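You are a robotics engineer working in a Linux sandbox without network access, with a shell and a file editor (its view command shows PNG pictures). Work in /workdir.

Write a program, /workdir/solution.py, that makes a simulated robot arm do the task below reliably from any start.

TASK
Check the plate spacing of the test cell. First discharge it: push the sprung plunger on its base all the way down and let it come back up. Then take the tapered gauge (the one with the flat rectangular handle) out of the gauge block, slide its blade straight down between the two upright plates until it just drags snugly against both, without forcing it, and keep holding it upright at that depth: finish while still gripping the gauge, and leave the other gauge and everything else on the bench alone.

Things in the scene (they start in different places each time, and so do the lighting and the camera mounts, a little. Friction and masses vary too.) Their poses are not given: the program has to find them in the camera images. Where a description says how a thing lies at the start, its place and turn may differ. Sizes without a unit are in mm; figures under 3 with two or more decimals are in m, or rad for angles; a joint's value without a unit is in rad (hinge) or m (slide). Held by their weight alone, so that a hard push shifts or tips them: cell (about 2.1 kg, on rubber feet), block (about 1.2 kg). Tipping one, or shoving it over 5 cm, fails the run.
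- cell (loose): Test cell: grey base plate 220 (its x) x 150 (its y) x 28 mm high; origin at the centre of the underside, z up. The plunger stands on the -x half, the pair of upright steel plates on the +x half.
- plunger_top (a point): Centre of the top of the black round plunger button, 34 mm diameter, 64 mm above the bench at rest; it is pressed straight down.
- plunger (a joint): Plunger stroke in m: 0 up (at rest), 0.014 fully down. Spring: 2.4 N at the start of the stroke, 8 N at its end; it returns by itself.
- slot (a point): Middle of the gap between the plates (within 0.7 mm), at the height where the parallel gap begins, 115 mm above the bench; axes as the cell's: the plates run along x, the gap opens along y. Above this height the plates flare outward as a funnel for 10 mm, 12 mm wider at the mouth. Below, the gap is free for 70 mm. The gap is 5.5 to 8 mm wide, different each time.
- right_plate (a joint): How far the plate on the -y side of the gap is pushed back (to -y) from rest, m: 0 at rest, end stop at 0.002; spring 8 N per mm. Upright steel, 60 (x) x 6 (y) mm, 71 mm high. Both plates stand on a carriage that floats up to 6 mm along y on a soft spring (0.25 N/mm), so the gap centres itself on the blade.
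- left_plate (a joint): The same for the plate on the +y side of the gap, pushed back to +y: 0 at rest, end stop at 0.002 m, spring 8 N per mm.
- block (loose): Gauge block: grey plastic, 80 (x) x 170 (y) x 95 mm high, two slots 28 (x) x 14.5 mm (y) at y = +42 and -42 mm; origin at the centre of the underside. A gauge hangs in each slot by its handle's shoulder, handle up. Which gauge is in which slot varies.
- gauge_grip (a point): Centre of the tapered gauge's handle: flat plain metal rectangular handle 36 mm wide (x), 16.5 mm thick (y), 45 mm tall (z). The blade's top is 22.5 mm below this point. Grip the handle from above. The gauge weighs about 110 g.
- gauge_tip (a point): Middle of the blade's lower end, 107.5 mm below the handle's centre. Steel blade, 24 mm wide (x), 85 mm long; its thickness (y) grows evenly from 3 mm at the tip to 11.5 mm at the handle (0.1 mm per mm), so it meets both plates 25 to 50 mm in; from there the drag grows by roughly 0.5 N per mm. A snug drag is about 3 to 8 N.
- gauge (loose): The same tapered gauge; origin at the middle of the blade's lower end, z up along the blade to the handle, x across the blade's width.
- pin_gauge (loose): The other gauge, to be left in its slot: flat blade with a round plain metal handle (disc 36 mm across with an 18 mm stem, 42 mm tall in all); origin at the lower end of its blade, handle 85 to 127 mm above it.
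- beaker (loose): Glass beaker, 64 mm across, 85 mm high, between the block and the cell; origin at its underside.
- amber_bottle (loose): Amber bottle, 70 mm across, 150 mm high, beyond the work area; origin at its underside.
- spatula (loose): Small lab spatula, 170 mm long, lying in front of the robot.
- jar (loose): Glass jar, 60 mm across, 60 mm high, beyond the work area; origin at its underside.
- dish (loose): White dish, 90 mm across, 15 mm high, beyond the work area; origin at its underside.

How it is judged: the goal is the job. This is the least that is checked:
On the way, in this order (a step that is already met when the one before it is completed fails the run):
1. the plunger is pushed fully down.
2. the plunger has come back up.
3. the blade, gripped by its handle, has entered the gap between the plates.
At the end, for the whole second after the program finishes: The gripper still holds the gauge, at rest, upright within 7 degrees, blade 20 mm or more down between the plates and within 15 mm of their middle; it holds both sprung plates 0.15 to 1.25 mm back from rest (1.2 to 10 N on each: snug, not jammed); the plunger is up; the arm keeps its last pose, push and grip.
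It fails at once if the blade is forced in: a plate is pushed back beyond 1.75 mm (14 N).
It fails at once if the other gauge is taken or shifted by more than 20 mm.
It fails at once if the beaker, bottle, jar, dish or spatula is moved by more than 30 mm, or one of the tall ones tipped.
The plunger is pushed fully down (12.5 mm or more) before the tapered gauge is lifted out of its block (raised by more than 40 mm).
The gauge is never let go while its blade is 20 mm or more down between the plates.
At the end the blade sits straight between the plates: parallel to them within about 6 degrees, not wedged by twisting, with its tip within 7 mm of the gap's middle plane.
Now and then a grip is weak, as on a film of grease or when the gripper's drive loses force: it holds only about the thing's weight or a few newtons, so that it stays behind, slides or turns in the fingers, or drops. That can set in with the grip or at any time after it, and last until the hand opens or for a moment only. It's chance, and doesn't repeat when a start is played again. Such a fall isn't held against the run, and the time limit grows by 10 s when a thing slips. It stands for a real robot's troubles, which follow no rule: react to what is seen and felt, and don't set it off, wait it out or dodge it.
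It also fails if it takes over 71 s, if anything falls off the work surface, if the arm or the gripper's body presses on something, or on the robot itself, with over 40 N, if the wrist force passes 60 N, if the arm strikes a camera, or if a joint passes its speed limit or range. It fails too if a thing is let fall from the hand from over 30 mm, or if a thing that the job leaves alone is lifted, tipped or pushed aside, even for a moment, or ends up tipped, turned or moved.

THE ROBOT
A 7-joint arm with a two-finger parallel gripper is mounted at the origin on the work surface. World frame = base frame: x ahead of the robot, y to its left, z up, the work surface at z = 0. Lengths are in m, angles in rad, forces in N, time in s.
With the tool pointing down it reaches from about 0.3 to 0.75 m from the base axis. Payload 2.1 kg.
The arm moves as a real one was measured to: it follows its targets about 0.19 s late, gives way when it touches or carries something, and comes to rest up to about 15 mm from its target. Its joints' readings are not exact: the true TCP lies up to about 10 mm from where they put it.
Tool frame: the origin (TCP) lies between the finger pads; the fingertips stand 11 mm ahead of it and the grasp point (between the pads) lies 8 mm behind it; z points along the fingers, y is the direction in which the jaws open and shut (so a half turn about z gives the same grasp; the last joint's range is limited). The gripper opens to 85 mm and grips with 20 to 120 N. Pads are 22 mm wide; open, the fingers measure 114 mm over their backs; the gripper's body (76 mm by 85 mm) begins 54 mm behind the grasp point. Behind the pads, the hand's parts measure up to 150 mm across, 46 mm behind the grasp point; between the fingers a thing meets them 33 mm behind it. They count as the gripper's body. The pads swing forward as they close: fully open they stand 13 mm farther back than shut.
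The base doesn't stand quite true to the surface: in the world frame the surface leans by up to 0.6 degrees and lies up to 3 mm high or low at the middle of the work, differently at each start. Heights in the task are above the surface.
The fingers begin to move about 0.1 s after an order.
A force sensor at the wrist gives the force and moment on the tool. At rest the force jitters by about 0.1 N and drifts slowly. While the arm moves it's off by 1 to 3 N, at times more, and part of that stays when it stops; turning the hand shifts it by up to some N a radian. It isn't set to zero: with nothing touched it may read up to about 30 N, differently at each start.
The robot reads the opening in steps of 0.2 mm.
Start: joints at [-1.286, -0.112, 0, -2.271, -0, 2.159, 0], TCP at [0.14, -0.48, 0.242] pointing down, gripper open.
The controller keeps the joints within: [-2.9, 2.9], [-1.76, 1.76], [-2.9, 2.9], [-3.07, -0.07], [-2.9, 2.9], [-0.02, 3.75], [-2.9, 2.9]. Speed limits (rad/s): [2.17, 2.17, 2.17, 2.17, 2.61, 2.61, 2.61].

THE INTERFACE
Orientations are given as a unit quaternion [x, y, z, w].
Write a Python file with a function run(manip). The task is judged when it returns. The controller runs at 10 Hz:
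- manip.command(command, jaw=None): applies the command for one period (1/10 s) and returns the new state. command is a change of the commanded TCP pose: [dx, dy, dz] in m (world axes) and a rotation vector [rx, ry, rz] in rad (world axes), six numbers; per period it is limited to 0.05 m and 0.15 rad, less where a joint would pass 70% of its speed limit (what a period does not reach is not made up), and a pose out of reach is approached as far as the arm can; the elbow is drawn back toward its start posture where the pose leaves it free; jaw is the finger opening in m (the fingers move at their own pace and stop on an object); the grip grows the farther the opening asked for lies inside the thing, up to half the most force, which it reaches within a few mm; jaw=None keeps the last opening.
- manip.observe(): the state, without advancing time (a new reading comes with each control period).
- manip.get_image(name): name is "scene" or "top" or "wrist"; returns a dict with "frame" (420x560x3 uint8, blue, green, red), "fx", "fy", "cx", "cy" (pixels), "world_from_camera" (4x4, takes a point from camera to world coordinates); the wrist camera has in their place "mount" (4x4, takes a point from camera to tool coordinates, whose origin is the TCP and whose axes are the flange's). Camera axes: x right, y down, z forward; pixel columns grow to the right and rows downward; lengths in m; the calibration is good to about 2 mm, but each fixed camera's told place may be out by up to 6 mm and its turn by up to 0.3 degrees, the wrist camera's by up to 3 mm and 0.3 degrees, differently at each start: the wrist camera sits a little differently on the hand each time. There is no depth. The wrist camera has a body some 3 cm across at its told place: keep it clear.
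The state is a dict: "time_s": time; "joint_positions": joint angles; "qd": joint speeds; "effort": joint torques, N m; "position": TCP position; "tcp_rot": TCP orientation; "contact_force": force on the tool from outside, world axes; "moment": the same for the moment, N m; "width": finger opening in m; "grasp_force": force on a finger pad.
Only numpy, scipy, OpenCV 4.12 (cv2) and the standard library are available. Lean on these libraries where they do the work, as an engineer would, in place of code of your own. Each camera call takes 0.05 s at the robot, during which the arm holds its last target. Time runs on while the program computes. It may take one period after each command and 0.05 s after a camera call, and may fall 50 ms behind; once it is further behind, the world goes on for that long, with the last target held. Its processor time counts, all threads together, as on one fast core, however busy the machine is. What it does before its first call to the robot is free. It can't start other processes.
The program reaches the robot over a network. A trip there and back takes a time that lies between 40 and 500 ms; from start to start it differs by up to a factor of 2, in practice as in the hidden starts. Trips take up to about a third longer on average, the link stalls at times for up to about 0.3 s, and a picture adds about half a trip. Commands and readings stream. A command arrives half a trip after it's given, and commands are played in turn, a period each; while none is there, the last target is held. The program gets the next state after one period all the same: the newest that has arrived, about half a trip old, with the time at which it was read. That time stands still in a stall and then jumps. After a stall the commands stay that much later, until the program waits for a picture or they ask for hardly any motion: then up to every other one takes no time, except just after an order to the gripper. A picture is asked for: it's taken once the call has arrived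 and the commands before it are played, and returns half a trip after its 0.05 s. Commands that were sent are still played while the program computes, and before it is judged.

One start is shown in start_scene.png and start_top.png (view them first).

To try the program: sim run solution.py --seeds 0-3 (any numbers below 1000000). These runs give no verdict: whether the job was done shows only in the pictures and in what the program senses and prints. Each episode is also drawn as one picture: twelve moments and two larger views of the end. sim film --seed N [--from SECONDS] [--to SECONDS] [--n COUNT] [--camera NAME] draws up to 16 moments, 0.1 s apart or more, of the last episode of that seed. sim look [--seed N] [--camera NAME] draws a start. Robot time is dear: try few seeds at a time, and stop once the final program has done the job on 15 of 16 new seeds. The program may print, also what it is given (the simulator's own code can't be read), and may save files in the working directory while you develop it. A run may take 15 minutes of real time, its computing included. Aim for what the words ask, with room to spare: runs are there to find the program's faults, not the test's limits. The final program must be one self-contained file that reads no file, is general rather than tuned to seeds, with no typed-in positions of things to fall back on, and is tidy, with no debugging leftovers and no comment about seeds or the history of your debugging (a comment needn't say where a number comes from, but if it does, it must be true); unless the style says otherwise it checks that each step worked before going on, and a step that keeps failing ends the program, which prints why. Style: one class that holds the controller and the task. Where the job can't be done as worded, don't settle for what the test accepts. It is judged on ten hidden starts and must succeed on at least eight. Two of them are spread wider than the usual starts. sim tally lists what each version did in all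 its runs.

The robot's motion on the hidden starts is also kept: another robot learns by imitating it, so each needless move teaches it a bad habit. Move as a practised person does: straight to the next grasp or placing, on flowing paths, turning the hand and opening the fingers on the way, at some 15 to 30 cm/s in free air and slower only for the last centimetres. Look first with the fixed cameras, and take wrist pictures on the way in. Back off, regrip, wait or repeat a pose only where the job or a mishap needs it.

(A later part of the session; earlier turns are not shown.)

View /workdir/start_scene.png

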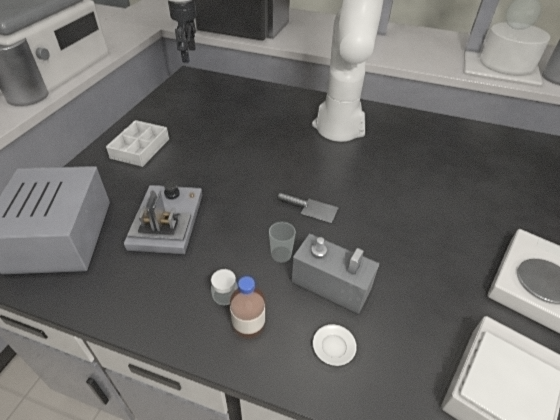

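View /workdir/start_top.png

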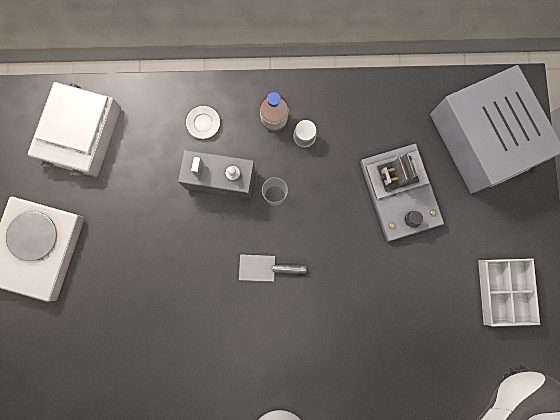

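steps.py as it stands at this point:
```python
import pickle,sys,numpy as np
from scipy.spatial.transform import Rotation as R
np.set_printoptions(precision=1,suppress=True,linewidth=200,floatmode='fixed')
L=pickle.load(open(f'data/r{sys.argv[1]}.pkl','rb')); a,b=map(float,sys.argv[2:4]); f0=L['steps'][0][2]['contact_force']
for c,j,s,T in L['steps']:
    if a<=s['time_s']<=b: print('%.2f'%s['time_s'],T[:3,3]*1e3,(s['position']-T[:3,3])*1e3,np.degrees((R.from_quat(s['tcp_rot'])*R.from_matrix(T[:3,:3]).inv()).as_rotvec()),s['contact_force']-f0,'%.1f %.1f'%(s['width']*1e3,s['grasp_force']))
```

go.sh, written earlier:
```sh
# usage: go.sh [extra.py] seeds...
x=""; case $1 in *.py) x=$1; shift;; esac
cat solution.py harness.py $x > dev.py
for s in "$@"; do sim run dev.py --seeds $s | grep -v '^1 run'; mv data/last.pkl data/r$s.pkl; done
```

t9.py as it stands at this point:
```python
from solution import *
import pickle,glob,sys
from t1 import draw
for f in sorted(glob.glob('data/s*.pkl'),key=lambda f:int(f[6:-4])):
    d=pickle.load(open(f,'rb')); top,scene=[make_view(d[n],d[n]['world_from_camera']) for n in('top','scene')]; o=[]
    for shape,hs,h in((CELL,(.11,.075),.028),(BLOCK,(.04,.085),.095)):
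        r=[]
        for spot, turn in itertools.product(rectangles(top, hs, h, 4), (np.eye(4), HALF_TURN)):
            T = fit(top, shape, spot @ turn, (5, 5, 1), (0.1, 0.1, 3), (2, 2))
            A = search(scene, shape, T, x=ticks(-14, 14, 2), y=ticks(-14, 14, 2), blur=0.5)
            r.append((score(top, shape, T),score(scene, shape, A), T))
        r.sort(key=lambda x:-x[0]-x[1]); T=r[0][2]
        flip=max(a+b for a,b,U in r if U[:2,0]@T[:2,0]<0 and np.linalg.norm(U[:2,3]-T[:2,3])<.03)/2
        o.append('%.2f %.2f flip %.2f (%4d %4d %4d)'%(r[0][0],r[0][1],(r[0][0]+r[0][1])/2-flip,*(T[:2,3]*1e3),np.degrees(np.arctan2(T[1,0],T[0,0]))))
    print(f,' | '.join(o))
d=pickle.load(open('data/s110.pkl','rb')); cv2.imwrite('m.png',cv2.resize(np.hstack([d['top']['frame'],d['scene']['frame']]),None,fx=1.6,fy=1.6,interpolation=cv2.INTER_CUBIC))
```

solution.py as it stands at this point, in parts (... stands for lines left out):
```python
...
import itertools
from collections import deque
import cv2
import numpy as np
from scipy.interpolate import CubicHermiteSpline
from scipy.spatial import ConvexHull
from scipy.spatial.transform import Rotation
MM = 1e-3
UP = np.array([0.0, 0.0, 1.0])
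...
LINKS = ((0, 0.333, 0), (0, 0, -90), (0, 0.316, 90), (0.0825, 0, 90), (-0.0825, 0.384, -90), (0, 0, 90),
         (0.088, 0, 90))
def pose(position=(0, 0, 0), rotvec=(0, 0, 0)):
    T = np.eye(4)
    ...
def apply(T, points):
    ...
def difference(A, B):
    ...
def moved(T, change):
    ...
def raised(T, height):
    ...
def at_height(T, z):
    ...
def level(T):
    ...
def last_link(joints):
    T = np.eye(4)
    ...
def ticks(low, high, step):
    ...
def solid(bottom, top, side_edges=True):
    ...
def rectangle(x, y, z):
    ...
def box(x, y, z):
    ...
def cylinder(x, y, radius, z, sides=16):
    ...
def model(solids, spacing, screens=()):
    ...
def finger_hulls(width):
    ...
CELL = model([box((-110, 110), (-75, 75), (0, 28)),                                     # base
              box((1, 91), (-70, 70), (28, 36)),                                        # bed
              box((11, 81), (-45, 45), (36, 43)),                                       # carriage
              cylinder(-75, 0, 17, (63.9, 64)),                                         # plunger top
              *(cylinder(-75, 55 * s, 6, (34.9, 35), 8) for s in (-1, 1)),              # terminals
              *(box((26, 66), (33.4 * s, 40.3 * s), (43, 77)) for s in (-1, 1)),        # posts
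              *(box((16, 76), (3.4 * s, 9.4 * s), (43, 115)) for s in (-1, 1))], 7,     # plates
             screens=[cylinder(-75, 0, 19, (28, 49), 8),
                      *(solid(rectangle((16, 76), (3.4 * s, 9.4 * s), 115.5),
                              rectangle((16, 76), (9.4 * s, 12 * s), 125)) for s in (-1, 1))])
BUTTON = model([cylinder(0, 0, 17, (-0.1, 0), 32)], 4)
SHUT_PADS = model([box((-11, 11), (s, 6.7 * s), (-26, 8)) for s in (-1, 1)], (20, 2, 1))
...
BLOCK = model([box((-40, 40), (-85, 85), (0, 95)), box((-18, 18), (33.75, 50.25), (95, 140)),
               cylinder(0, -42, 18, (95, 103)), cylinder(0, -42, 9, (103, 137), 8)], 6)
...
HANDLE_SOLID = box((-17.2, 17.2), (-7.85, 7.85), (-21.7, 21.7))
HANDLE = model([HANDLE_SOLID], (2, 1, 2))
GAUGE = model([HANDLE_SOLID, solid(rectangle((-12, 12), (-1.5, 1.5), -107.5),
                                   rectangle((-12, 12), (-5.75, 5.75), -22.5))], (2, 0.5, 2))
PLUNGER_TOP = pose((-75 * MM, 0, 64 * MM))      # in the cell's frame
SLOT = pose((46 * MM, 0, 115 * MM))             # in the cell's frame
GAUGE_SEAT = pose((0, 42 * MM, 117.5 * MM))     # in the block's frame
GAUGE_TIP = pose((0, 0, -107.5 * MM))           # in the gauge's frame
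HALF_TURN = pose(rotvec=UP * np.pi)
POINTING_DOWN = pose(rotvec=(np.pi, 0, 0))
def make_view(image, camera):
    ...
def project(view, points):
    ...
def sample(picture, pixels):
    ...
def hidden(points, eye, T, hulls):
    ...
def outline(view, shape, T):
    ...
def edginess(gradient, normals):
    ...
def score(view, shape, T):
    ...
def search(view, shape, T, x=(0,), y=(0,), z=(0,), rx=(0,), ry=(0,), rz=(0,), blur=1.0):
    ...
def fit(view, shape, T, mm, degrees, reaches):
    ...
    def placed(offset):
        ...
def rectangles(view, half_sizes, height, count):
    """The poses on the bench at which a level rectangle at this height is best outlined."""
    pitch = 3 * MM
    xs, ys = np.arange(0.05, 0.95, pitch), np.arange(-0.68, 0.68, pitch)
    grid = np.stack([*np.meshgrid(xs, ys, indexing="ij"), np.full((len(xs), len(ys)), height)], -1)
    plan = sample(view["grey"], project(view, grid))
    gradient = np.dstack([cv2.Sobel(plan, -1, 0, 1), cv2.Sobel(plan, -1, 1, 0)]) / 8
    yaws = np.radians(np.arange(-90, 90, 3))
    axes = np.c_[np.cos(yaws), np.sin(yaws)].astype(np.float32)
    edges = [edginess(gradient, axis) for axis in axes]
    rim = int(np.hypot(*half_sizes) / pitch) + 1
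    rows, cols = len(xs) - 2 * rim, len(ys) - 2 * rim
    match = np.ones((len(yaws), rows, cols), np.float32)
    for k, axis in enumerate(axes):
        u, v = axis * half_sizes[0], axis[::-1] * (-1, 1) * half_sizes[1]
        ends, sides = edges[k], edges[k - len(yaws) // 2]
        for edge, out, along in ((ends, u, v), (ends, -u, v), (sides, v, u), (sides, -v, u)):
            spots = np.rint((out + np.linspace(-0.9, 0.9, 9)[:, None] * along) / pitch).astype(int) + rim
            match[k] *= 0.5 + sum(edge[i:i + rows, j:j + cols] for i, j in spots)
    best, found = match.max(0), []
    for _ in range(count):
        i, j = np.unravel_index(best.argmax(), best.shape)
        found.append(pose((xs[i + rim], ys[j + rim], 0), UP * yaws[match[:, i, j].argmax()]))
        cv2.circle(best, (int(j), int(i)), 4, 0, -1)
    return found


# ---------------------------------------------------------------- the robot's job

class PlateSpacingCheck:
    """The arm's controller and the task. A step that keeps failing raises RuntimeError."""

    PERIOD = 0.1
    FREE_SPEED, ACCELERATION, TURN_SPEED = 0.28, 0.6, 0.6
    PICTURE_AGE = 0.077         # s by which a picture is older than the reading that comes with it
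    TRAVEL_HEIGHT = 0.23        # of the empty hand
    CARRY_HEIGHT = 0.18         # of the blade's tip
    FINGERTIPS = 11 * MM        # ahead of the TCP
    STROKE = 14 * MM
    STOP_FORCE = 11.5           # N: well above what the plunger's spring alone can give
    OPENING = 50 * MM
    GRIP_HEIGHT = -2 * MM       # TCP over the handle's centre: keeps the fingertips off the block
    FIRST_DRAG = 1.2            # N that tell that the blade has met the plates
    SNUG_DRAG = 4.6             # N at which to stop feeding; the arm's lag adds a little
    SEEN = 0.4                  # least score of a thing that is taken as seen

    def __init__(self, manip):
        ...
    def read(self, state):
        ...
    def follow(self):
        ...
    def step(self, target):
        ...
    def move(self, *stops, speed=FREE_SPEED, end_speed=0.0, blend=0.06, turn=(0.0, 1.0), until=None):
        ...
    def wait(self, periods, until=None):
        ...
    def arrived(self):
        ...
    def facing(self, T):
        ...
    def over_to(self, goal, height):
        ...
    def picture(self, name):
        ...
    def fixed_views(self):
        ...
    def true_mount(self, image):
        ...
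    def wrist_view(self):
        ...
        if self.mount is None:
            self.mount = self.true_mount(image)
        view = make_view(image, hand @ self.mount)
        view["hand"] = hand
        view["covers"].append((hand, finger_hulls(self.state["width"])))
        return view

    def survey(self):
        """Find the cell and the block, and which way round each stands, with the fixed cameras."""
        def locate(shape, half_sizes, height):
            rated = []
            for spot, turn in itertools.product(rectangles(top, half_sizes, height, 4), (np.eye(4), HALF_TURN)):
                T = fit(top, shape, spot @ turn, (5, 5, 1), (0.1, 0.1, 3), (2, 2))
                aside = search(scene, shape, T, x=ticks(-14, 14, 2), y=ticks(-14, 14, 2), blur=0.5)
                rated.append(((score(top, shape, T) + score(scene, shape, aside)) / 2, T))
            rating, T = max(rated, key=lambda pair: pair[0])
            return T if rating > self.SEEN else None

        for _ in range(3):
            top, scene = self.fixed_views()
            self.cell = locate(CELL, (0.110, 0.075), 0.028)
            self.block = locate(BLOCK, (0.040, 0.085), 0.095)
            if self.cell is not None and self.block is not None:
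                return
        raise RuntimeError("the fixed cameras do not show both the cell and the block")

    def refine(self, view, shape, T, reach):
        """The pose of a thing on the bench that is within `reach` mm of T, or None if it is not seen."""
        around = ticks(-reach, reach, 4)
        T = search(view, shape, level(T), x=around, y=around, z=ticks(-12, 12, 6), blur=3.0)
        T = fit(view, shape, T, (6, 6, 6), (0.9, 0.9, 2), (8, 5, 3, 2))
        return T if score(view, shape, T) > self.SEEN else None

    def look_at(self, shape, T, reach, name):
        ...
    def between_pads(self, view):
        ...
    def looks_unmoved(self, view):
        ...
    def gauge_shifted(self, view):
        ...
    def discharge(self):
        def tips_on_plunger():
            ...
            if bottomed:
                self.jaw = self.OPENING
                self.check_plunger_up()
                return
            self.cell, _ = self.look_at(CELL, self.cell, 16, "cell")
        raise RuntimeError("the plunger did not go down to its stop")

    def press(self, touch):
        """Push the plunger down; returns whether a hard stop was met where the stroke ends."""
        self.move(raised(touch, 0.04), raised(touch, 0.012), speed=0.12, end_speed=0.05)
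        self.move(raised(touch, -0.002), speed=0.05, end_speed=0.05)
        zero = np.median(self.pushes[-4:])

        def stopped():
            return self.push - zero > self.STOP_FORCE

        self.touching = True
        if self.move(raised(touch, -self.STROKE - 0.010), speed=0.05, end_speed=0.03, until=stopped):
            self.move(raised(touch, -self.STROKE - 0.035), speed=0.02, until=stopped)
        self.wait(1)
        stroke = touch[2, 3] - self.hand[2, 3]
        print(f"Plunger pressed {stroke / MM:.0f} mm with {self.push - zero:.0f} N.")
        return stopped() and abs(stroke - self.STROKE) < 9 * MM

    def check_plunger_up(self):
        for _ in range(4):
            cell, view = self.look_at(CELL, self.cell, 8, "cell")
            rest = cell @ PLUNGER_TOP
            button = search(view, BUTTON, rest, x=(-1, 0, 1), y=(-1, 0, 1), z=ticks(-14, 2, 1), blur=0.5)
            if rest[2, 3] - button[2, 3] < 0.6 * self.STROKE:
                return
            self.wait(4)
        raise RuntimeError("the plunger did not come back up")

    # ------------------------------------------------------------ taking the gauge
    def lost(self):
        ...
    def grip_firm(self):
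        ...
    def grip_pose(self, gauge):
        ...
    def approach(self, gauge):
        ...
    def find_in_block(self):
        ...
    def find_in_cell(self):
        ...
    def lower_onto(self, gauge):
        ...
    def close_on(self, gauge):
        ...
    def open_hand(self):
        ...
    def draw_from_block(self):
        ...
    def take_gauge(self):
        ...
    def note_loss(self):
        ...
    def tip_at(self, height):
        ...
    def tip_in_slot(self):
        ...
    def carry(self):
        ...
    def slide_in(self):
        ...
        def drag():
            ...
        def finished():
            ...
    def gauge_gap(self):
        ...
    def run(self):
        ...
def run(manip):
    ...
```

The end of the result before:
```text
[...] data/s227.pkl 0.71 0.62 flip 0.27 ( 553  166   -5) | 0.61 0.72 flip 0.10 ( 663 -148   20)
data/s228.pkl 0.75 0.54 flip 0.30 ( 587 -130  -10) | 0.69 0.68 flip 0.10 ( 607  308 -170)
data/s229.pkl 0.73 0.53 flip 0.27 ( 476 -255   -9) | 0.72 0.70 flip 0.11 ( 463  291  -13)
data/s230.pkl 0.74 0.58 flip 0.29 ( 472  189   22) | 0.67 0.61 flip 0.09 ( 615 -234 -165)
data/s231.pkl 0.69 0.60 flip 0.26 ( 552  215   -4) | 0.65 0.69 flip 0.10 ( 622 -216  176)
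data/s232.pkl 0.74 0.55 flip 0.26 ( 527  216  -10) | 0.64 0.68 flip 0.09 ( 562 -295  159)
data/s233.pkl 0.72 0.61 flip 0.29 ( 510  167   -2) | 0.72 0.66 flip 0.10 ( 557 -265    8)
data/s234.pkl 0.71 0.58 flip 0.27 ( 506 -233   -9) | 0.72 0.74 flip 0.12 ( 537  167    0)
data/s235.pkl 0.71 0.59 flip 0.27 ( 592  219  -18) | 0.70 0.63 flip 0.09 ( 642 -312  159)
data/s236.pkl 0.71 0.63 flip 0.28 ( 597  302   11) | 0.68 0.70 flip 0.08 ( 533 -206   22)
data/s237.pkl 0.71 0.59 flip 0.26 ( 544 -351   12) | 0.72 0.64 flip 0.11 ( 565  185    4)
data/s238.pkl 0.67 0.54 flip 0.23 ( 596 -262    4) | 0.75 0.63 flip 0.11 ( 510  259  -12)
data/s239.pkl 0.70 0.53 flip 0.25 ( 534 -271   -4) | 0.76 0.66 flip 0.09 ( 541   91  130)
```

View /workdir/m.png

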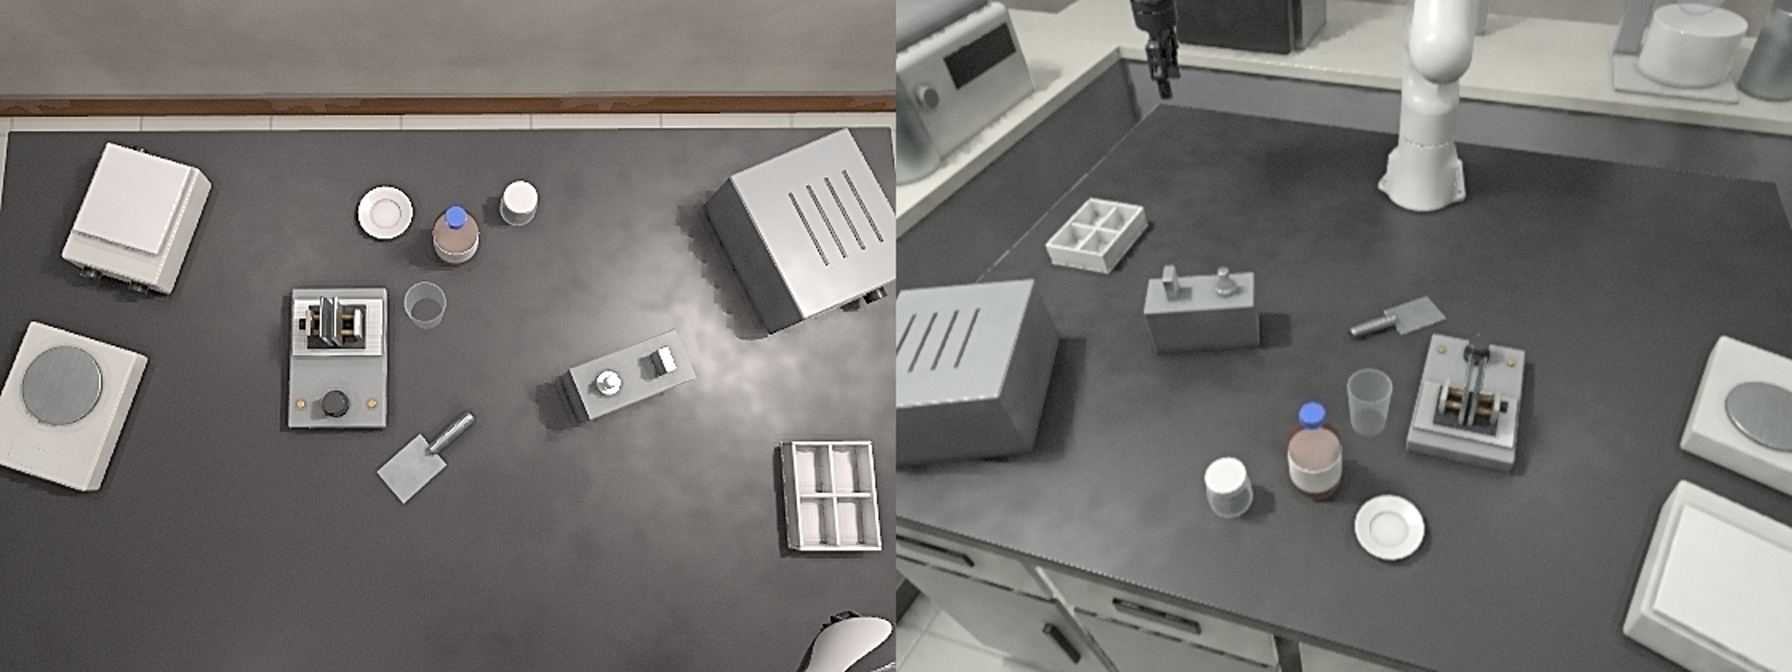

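```bash
cd /workdir; python3 - <<'E'
s=open('solution.py').read()
def rep(a,b,n=1):
    global s
    assert s.count(a)==n,(a,s.count(a))
    s=s.replace(a,b)
a=s.index('    def survey'); b=s.index('    def refine')
s=s[:a]+'''    def locate(self, views, shape, half_sizes, height, count):
        """The pose of a thing with a rectangular top, or None. Glare may hide its outline in either view."""
        best, best_rating, around = None, self.SEEN, ticks(-14, 14, 2)
        for view, other in (views, views[::-1]):
            spots = rectangles(view, half_sizes, height, count)
            for spot, turn in itertools.product(spots, (np.eye(4), HALF_TURN)):
                here = fit(view, shape, spot @ turn, (5, 5, 1), (0.1, 0.1, 3), (2, 2))
                there = search(other, shape, here, x=around, y=around, blur=0.5)
                rating = (score(view, shape, here) + score(other, shape, there)) / 2
                if rating > best_rating:
                    best, best_rating = here if view is views[0] else there, rating
            if best_rating > self.CLEARLY_SEEN:
                break
        return best

    def survey(self):
        """Find the cell and the block, and which way round each stands, with the fixed cameras."""
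        for count in (4, 12, 30):
            views = self.fixed_views()
            self.cell = self.locate(views, CELL, (0.110, 0.075), 0.028, count)
            self.block = self.locate(views, BLOCK, (0.040, 0.085), 0.095, count)
            if self.cell is not None and self.block is not None:
                return
        raise RuntimeError("the fixed cameras do not show both the cell and the block")

'''+s[b:]
rep('''    SEEN = 0.4                  # least score of a thing that is taken as seen
''','''    SEEN = 0.4                  # least score of a thing that is taken as seen
    CLEARLY_SEEN = 0.58         # score at which there is no need to search on
''')
a=s.index('    def press'); b=s.index('    def check_plunger_up')
s=s[:a]+'''    def press(self, touch):
        """Push the plunger down; returns whether its spring was felt to give and then to meet a hard stop."""
        self.move(raised(touch, 0.04), raised(touch, 0.012), speed=0.12, end_speed=0.05)
        self.move(raised(touch, -0.002), speed=0.05, end_speed=0.05)
        zero = np.median(self.pushes[-4:])
        heights, forces = [self.hand[2, 3]], [0.0]

        def stopped():
            heights.append(self.hand[2, 3])
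            forces.append(self.push - zero)
            return forces[-1] > self.STOP_FORCE

        self.touching = True
        if self.move(raised(touch, -self.STROKE - 0.010), speed=0.05, end_speed=0.03, until=stopped):
            self.move(raised(touch, -self.STROKE - 0.035), speed=0.02, until=stopped)
        self.wait(1)
        bottomed = stopped()
        last_free = np.flatnonzero(np.array(forces) < 2.4)[-1]
        stroke = np.mean(heights[last_free:last_free + 2]) - heights[-1]
        print(f"The plunger gave about {stroke / MM:.0f} mm, then bore {forces[-1]:.0f} N.")
        return bottomed and stroke > self.STROKE / 2

'''+s[b:]
open('solution.py','w').write(s)
E
cat > t10.py <<'E'
from solution import *
import pickle,glob,time
P=PlateSpacingCheck; bad=0; ts=[]
for f in sorted(glob.glob('data/s*.pkl'),key=lambda f:int(f[6:-4])):
    d=pickle.load(open(f,'rb')); V=[make_view(d[n],d[n]['world_from_camera']) for n in('top','scene')]
    for nm,shape,hs,h in(('cell',CELL,(.11,.075),.028),('block',BLOCK,(.04,.085),.095)):
        t=time.process_time(); A=P.locate(P,V,shape,hs,h,4); ts.append(time.process_time()-t)
        # candidates from the scene camera alone
        import solution; r=solution.rectangles
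        solution.rectangles=lambda v,*a: [] if v is V[0] else r(v,*a)
        B=P.locate(P,V,shape,hs,h,4); solution.rectangles=r
        e=None if B is None or A is None else difference(A,B)
        if e is None or np.linalg.norm(e[:3])>.005 or abs(e[5])>.06 or '110' in f: print(f,nm,None if A is None else (A[:3,3].round(3),round(score(V[0],shape,A),2)),None if e is None else e.round(3))
print(len(ts),np.mean(ts),max(ts))
E
OMP_NUM_THREADS=1 python3 t10.py
```

```text
data/s0.pkl block (array([0.562, 0.359, 0.   ]), np.float64(0.7)) [ 0.005  0.003 -0.     0.    -0.    -0.003]
data/s110.pkl cell (array([ 0.543,  0.174, -0.   ]), np.float64(0.75)) [-0.004 -0.    -0.     0.     0.     0.008]
data/s110.pkl block (array([ 0.512, -0.271, -0.   ]), np.float64(0.33)) [0. 0. 0. 0. 0. 0.]
130 0.18651668827692316 0.4020217919999993
```

```bash
cd /workdir; sim run solution.py --seeds 110; sim run solution.py --seeds 239;  sim run solution.py --seeds 300-303
```

```text
seed 110: ran (19.65 s, 0.49 s of it while the program computed)
  peaks (forces smoothed over 0.04 s; joint_speed as a share of its limit): {'wrist_N': 15.94, 'joint_speed': 0.33}
  printed:
    The plunger gave about 14 mm, then bore 15 N.
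    Blade 56 mm down with 6.0 N of drag, 2.1 mm along and 0.9 mm across from the middle, leaning 0.5 degrees.
    Done: the gauge is held snugly between the plates.
seed 110 drawn, picture: /workdir/pics/film_105_110.png
1 run
seed 239: ran (18.26 s, 0.33 s of it while the program computed)
  peaks (forces smoothed over 0.04 s; joint_speed as a share of its limit): {'wrist_N': 15.57, 'joint_speed': 0.52}
  printed:
    The plunger gave about 13 mm, then bore 14 N.
    Blade 61 mm down with 5.7 N of drag, 2.2 mm along and -0.1 mm across from the middle, leaning 0.5 degrees.
    Done: the gauge is held snugly between the plates.
seed 239 drawn, picture: /workdir/pics/film_106_239.png
1 run
seed 300: ran (19.16 s, 0.41 s of it while the program computed)
  peaks (forces smoothed over 0.04 s; joint_speed as a share of its limit): {'wrist_N': 17.15, 'joint_speed': 0.31}
  printed:
    The plunger gave about 14 mm, then bore 15 N.
    Blade 43 mm down with 6.0 N of drag, 2.7 mm along and 0.7 mm across from the middle, leaning 0.6 degrees.
    Done: the gauge is held snugly between the plates.
seed 301: ran (21.87 s, 0.41 s of it while the program computed)
  peaks (forces smoothed over 0.04 s; joint_speed as a share of its limit): {'wrist_N': 17.29, 'joint_speed': 0.41}
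  printed:
    The plunger gave about 13 mm, then bore 15 N.
    The grip did not hold: opening to grip again.
    Blade 47 mm down with 6.2 N of drag, 2.0 mm along and 0.5 mm across from the middle, leaning 0.4 degrees.
    Done: the gauge is held snugly between the plates.
seed 302: ran (18.89 s, 0.43 s of it while the program computed)
  peaks (forces smoothed over 0.04 s; joint_speed as a share of its limit): {'wrist_N': 16.99, 'joint_speed': 0.29}
  printed:
    The plunger gave about 11 mm, then bore 16 N.
    Blade 51 mm down with 6.0 N of drag, 2.7 mm along and -1.4 mm across from the middle, leaning 0.8 degrees.
    Done: the gauge is held snugly between the plates.
seed 303: ran (19.57 s, 0.45 s of it while the program computed)
  peaks (forces smoothed over 0.04 s; joint_speed as a share of its limit): {'wrist_N': 17.76, 'joint_speed': 0.44}
  printed:
    The plunger gave about 13 mm, then bore 17 N.
    The gauge has shifted in the fingers, its tip by 4 mm.
    Blade 43 mm down with 6.2 N of drag, 2.7 mm along and 0.8 mm across from the middle, leaning 0.6 degrees.
    Done: the gauge is held snugly between the plates.
seed 300 drawn, picture: /workdir/pics/film_110_300.png
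seed 301 drawn, picture: /workdir/pics/film_110_301.png
seed 302 drawn, picture: /workdir/pics/film_110_302.png
seed 303 drawn, picture: /workdir/pics/film_110_303.png
4 run
```

```bash
cd /workdir; sim run solution.py --seeds 304-309 | grep -v peaks
```

```text
seed 304: ran (19.53 s, 0.41 s of it while the program computed)
  printed:
    The plunger gave about 13 mm, then bore 16 N.
    Blade 56 mm down with 5.9 N of drag, 3.3 mm along and 2.3 mm across from the middle, leaning 0.9 degrees.
    Done: the gauge is held snugly between the plates.
seed 305: ran (19.68 s, 0.43 s of it while the program computed)
  printed:
    The plunger gave about 16 mm, then bore 17 N.
    Blade 55 mm down with 5.9 N of drag, 3.3 mm along and -0.9 mm across from the middle, leaning 0.7 degrees.
    Done: the gauge is held snugly between the plates.
seed 306: ran (19.02 s, 0.38 s of it while the program computed)
  printed:
    The plunger gave about 16 mm, then bore 16 N.
    Blade 46 mm down with 5.5 N of drag, 2.8 mm along and -1.3 mm across from the middle, leaning 0.7 degrees.
    Done: the gauge is held snugly between the plates.
seed 307: ran (19.97 s, 0.44 s of it while the program computed)
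  printed:
    The plunger gave about 16 mm, then bore 14 N.
    Blade 54 mm down with 6.0 N of drag, 3.3 mm along and -0.6 mm across from the middle, leaning 0.7 degrees.
    Done: the gauge is held snugly between the plates.
seed 308: ran (18.58 s, 0.62 s of it while the program computed)
  printed:
    The plunger gave about 14 mm, then bore 16 N.
    Blade 58 mm down with 5.7 N of drag, 2.9 mm along and -1.0 mm across from the middle, leaning 0.7 degrees.
    Done: the gauge is held snugly between the plates.
seed 309: ran (25.92 s, 0.33 s of it while the program computed)
  printed:
    The plunger gave about 14 mm, then bore 15 N.
    The grip did not hold: opening to grip again.
    The grip did not hold: opening to grip again.
    Blade 44 mm down with 5.6 N of drag, 1.8 mm along and -0.7 mm across from the middle, leaning 0.4 degrees.
    Done: the gauge is held snugly between the plates.
seed 304 drawn, picture: /workdir/pics/film_116_304.png
seed 305 drawn, picture: /workdir/pics/film_116_305.png
seed 306 drawn, picture: /workdir/pics/film_116_306.png
seed 307 drawn, picture: /workdir/pics/film_116_307.png
seed 308 drawn, picture: /workdir/pics/film_116_308.png
seed 309 drawn, picture: /workdir/pics/film_116_309.png
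6 run
```

```bash
cd /workdir; sim film --seed 309 --from 10.4 --to 16.4 --n 16 --camera wrist; sim run solution.py --seeds 310-315 | grep -v peaks; sim tally | tail -2
```

```text
picture: /workdir/pics/part_2_309.png
seed 310: ran (18.75 s, 0.38 s of it while the program computed)
  printed:
    The plunger gave about 13 mm, then bore 16 N.
    Blade 40 mm down with 5.9 N of drag, 2.5 mm along and 0.3 mm across from the middle, leaning 0.5 degrees.
    Done: the gauge is held snugly between the plates.
seed 311: ran (19.37 s, 0.5 s of it while the program computed)
  printed:
    The plunger gave about 11 mm, then bore 16 N.
    Blade 60 mm down with 5.8 N of drag, 1.9 mm along and -0.2 mm across from the middle, leaning 0.4 degrees.
    Done: the gauge is held snugly between the plates.
seed 312: ran (19.02 s, 0.38 s of it while the program computed)
  printed:
    The plunger gave about 16 mm, then bore 14 N.
    Blade 45 mm down with 6.0 N of drag, 2.0 mm along and 0.0 mm across from the middle, leaning 0.4 degrees.
    Done: the gauge is held snugly between the plates.
seed 313: ran (18.09 s, 0.38 s of it while the program computed)
  printed:
    The plunger gave about 15 mm, then bore 15 N.
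    Blade 49 mm down with 5.9 N of drag, 2.8 mm along and 1.9 mm across from the middle, leaning 0.8 degrees.
    Done: the gauge is held snugly between the plates.
seed 314: ran (20.86 s, 0.35 s of it while the program computed)
  printed:
    The plunger gave about 13 mm, then bore 16 N.
    Blade 60 mm down with 5.8 N of drag, 3.5 mm along and -0.8 mm across from the middle, leaning 0.9 degrees.
    Done: the gauge is held snugly between the plates.
seed 315: ran (18.91 s, 0.36 s of it while the program computed)
  printed:
    The plunger gave about 13 mm, then bore 16 N.
    Blade 57 mm down with 6.1 N of drag, 1.5 mm along and -1.0 mm across from the middle, leaning 0.4 degrees.
    Done: the gauge is held snugly between the plates.
seed 310 drawn, picture: /workdir/pics/film_122_310.png
seed 311 drawn, picture: /workdir/pics/film_122_311.png
seed 312 drawn, picture: /workdir/pics/film_122_312.png
seed 313 drawn, picture: /workdir/pics/film_122_313.png
seed 314 drawn, picture: /workdir/pics/film_122_314.png
seed 315 drawn, picture: /workdir/pics/film_122_315.png
6 run
version 17, solution.py: 16 runs, on seeds 100-115; peak wrist force 19 N, highest fall 0 mm, largest shift of a thing to be left alone 1 mm
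version 18, solution.py as it stands: 18 runs, on seeds 110,239,300-315; peak wrist force 20 N, highest fall 0 mm, largest shift of a thing to be left alone 0 mm
```

```bash
cd /workdir; python3 -c "
import cv2,numpy as np,glob
ims=[]
for s in range(300,316):
    f=sorted(glob.glob(f'pics/film_*_{s}.png'))[-1]; a=cv2.imread(f)[675+60:675+360,100:500].copy(); cv2.putText(a,str(s),(5,20),0,.7,(0,255,255),2); ims.append(a)
cv2.imwrite('ends.png',np.vstack([np.hstack(ims[i:i+4]) for i in range(0,16,4)]))"; sim tally; grep -n -i "seed\|debug\|open(" solution.py; wc -l solution.py
```

View /workdir/ends.png

View /workdir/pics/part_2_309.png

```text
versions 1-6: 78 runs
version 7, dev.py: 1 runs, on seeds 6; peak wrist force 17 N, highest fall 0 mm, largest shift of a thing to be left alone 0 mm
version 8, dev.py: 1 runs, on seeds 8; peak wrist force 17 N, highest fall 141 mm, largest shift of a thing to be left alone 1 mm
version 9, dev.py: 1 runs, on seeds 13; peak wrist force 16 N, highest fall 22 mm, largest shift of a thing to be left alone 0 mm
version 10, dev.py: 1 runs, on seeds 14; peak wrist force 16 N, highest fall 0 mm, largest shift of a thing to be left alone 0 mm
version 11, dev.py: 1 runs, on seeds 14; peak wrist force 16 N, highest fall 0 mm, largest shift of a thing to be left alone 0 mm
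version 12, dev.py: 1 runs, on seeds 15; peak wrist force 20 N, highest fall 91 mm, largest shift of a thing to be left alone 1 mm
version 13, dev.py: 1 runs, on seeds 15; peak wrist force 20 N, highest fall 106 mm, largest shift of a thing to be left alone 0 mm
version 14, dev.py: 1 runs, on seeds 16; peak wrist force 18 N, highest fall 22 mm, largest shift of a thing to be left alone 0 mm
version 15, dev.py: 1 runs, on seeds 17; peak wrist force 17 N, highest fall 0 mm, largest shift of a thing to be left alone 0 mm
version 16, dev.py: 1 runs, on seeds 18; peak wrist force 24 N, highest fall 0 mm, largest shift of a thing to be left alone 0 mm
version 17, solution.py: 16 runs, on seeds 100-115; peak wrist force 19 N, highest fall 0 mm, largest shift of a thing to be left alone 1 mm
version 18, solution.py as it stands: 18 runs, on seeds 110,239,300-315; peak wrist force 20 N, highest fall 0 mm, largest shift of a thing to be left alone 0 mm
784 solution.py
```

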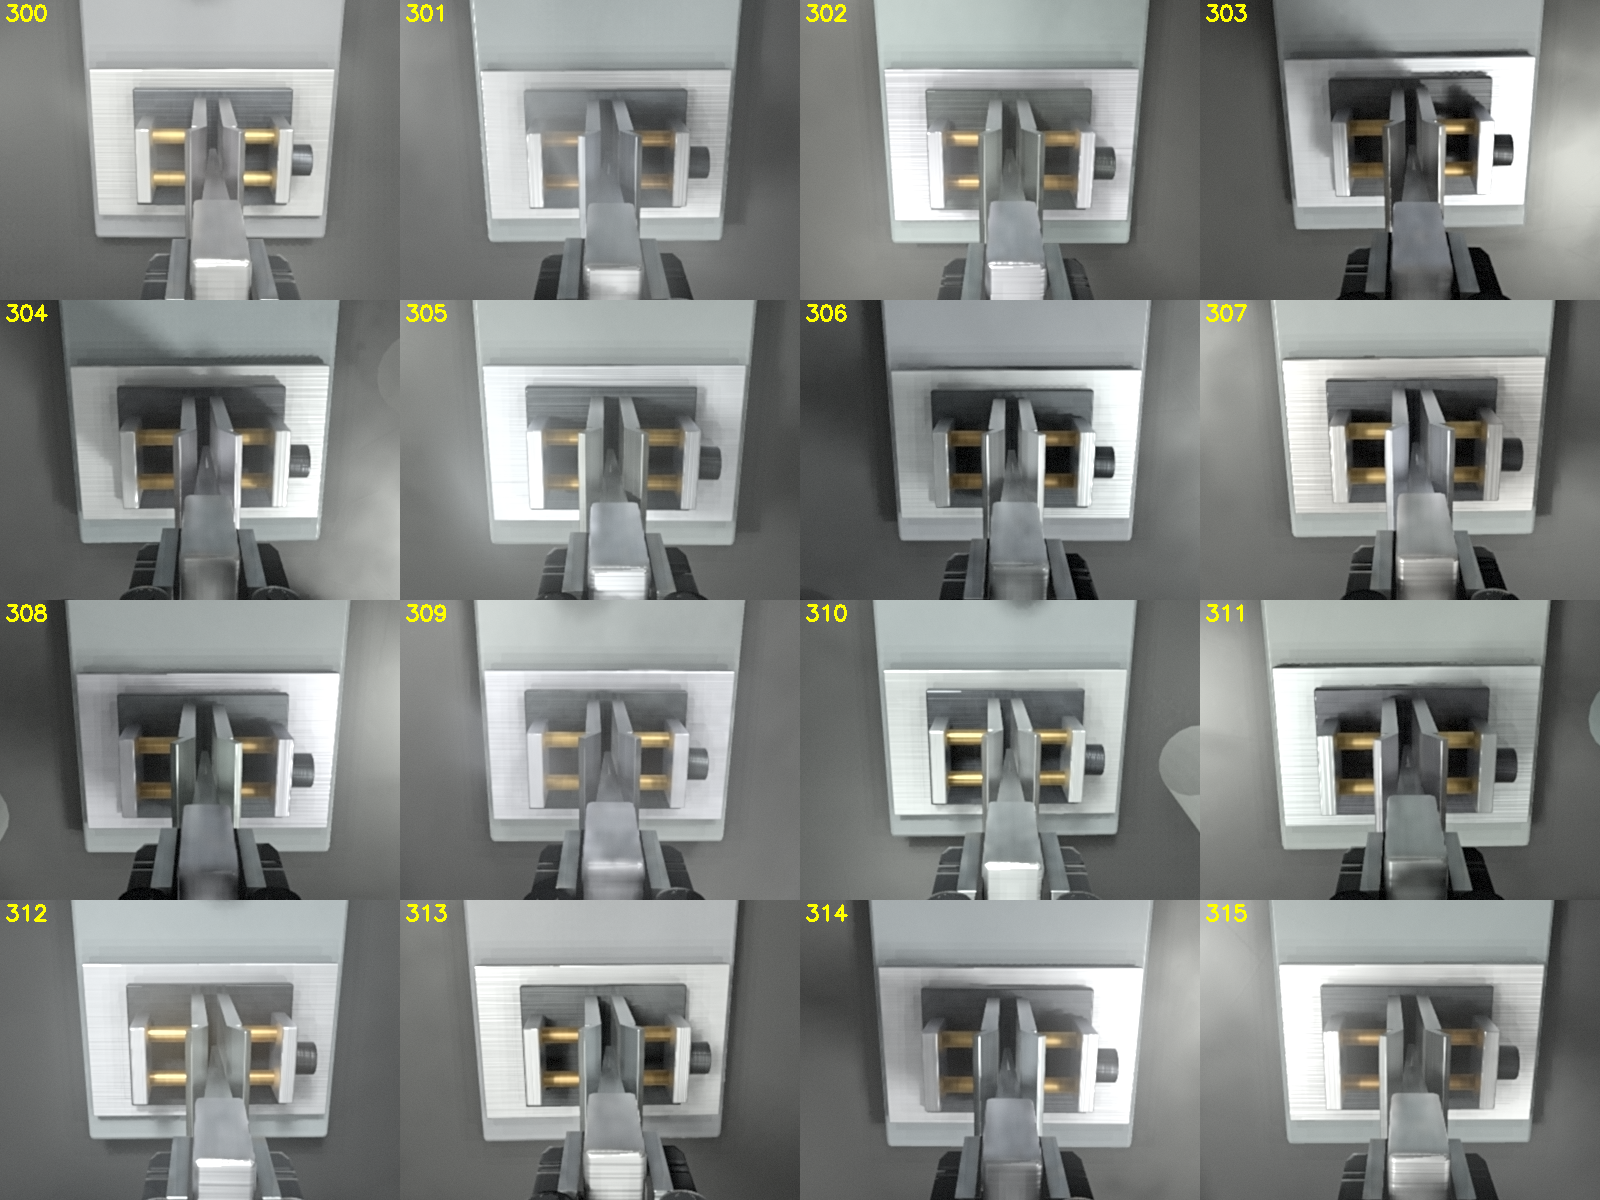

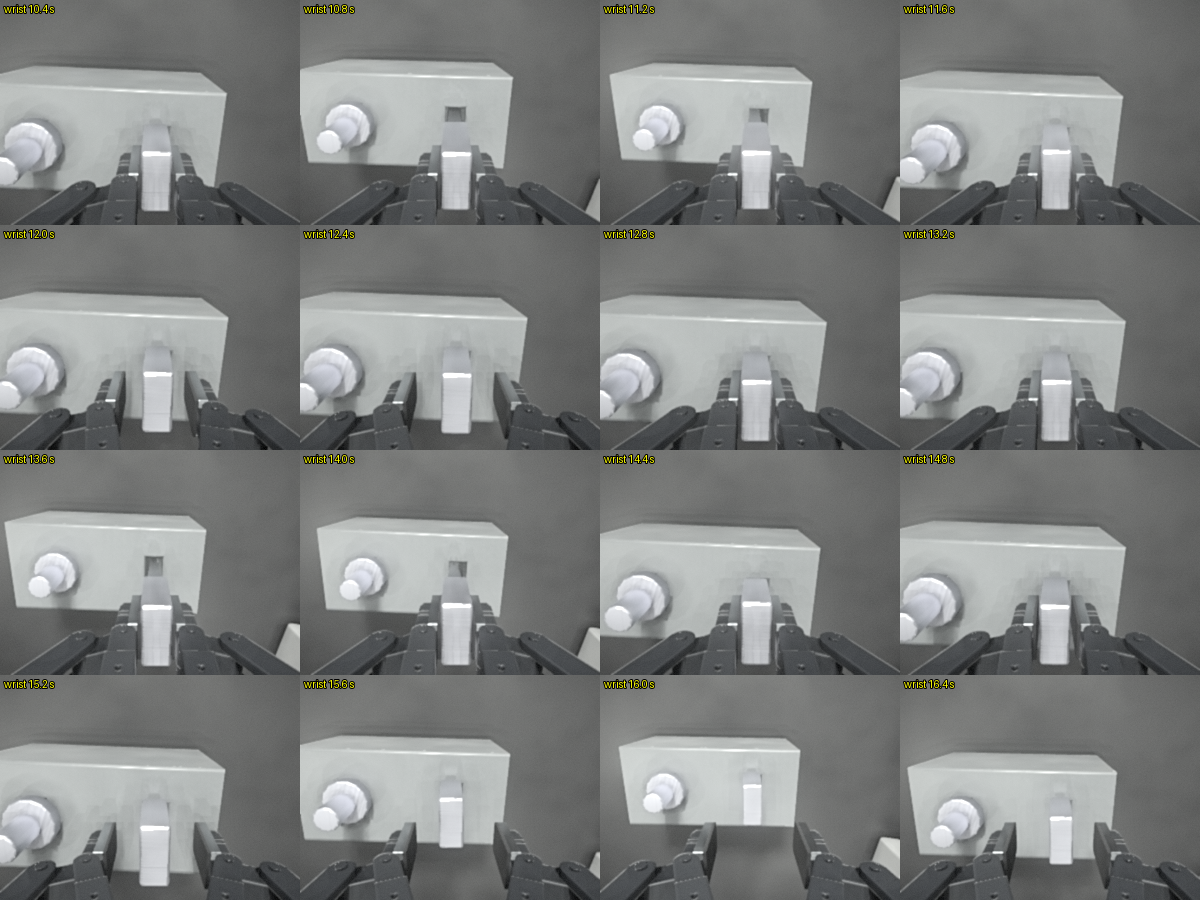

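```bash
cd /workdir; sh go.sh 309; python3 steps.py 309 9.8 12 | awk '{print $1, $(NF-1), $NF}' | tr '\n' ';'
```

```text
seed 309: ran (18.92 s, 0.36 s of it while the program computed)
  peaks (forces smoothed over 0.04 s; joint_speed as a share of its limit): {'wrist_N': 16.45, 'joint_speed': 0.28}
  printed:
       t3.4 CELL [ 541.8 -275.9    2.4   -0.5   -1.1    5.3] in hand  0.64
    The plunger gave about 15 mm, then bore 16 N.
       t6.1 CELL [ 542.6 -273.6    1.    -0.8   -1.6    5.4] in hand  0.66
       t8.7 BLOCK [533.4 233.4   6.4   0.1  -1.4  -9.2] in hand  0.61
       t8.7 HANDLE [537.4 275.1 124.2   1.5  -1.7  -7. ] in hand [  12.6  -12.2   97.3 -178.8    2.    -1.3] 0.45
       t10.3 HANDLE [536.6 274.9 122.8  -0.3  -0.1  -7. ] in hand [  -4.8    1.4   -1.2 -179.9   -0.2    0.1] 0.58
       t14.3 CELL [ 541.3 -277.9    0.9   -0.8   -0.9    5.2] in hand  0.68
    Blade 47 mm down with 5.9 N of drag, 1.9 mm along and -0.7 mm across from the middle, leaning 0.4 degrees.
    Done: the gauge is held snugly between the plates.
       weak: [] 0
seed 309 drawn, picture: /workdir/pics/film_123_309.png
9.82 50.0 0.0;9.93 50.0 0.0;10.03 43.0 0.0;10.12 28.0 0.0;10.22 15.9 58.3;10.43 15.9 58.5;10.54 15.9 58.3;10.64 15.9 58.4;10.74 15.9 58.4;10.83 15.9 58.4;10.94 15.9 58.4;11.16 15.9 58.4;11.26 15.9 58.4;11.36 15.9 58.4;11.46 15.9 58.4;11.56 15.9 58.4;11.66 15.9 58.4;11.76 15.9 58.4;11.86 15.9 58.4;11.95 15.9 58.4;
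```

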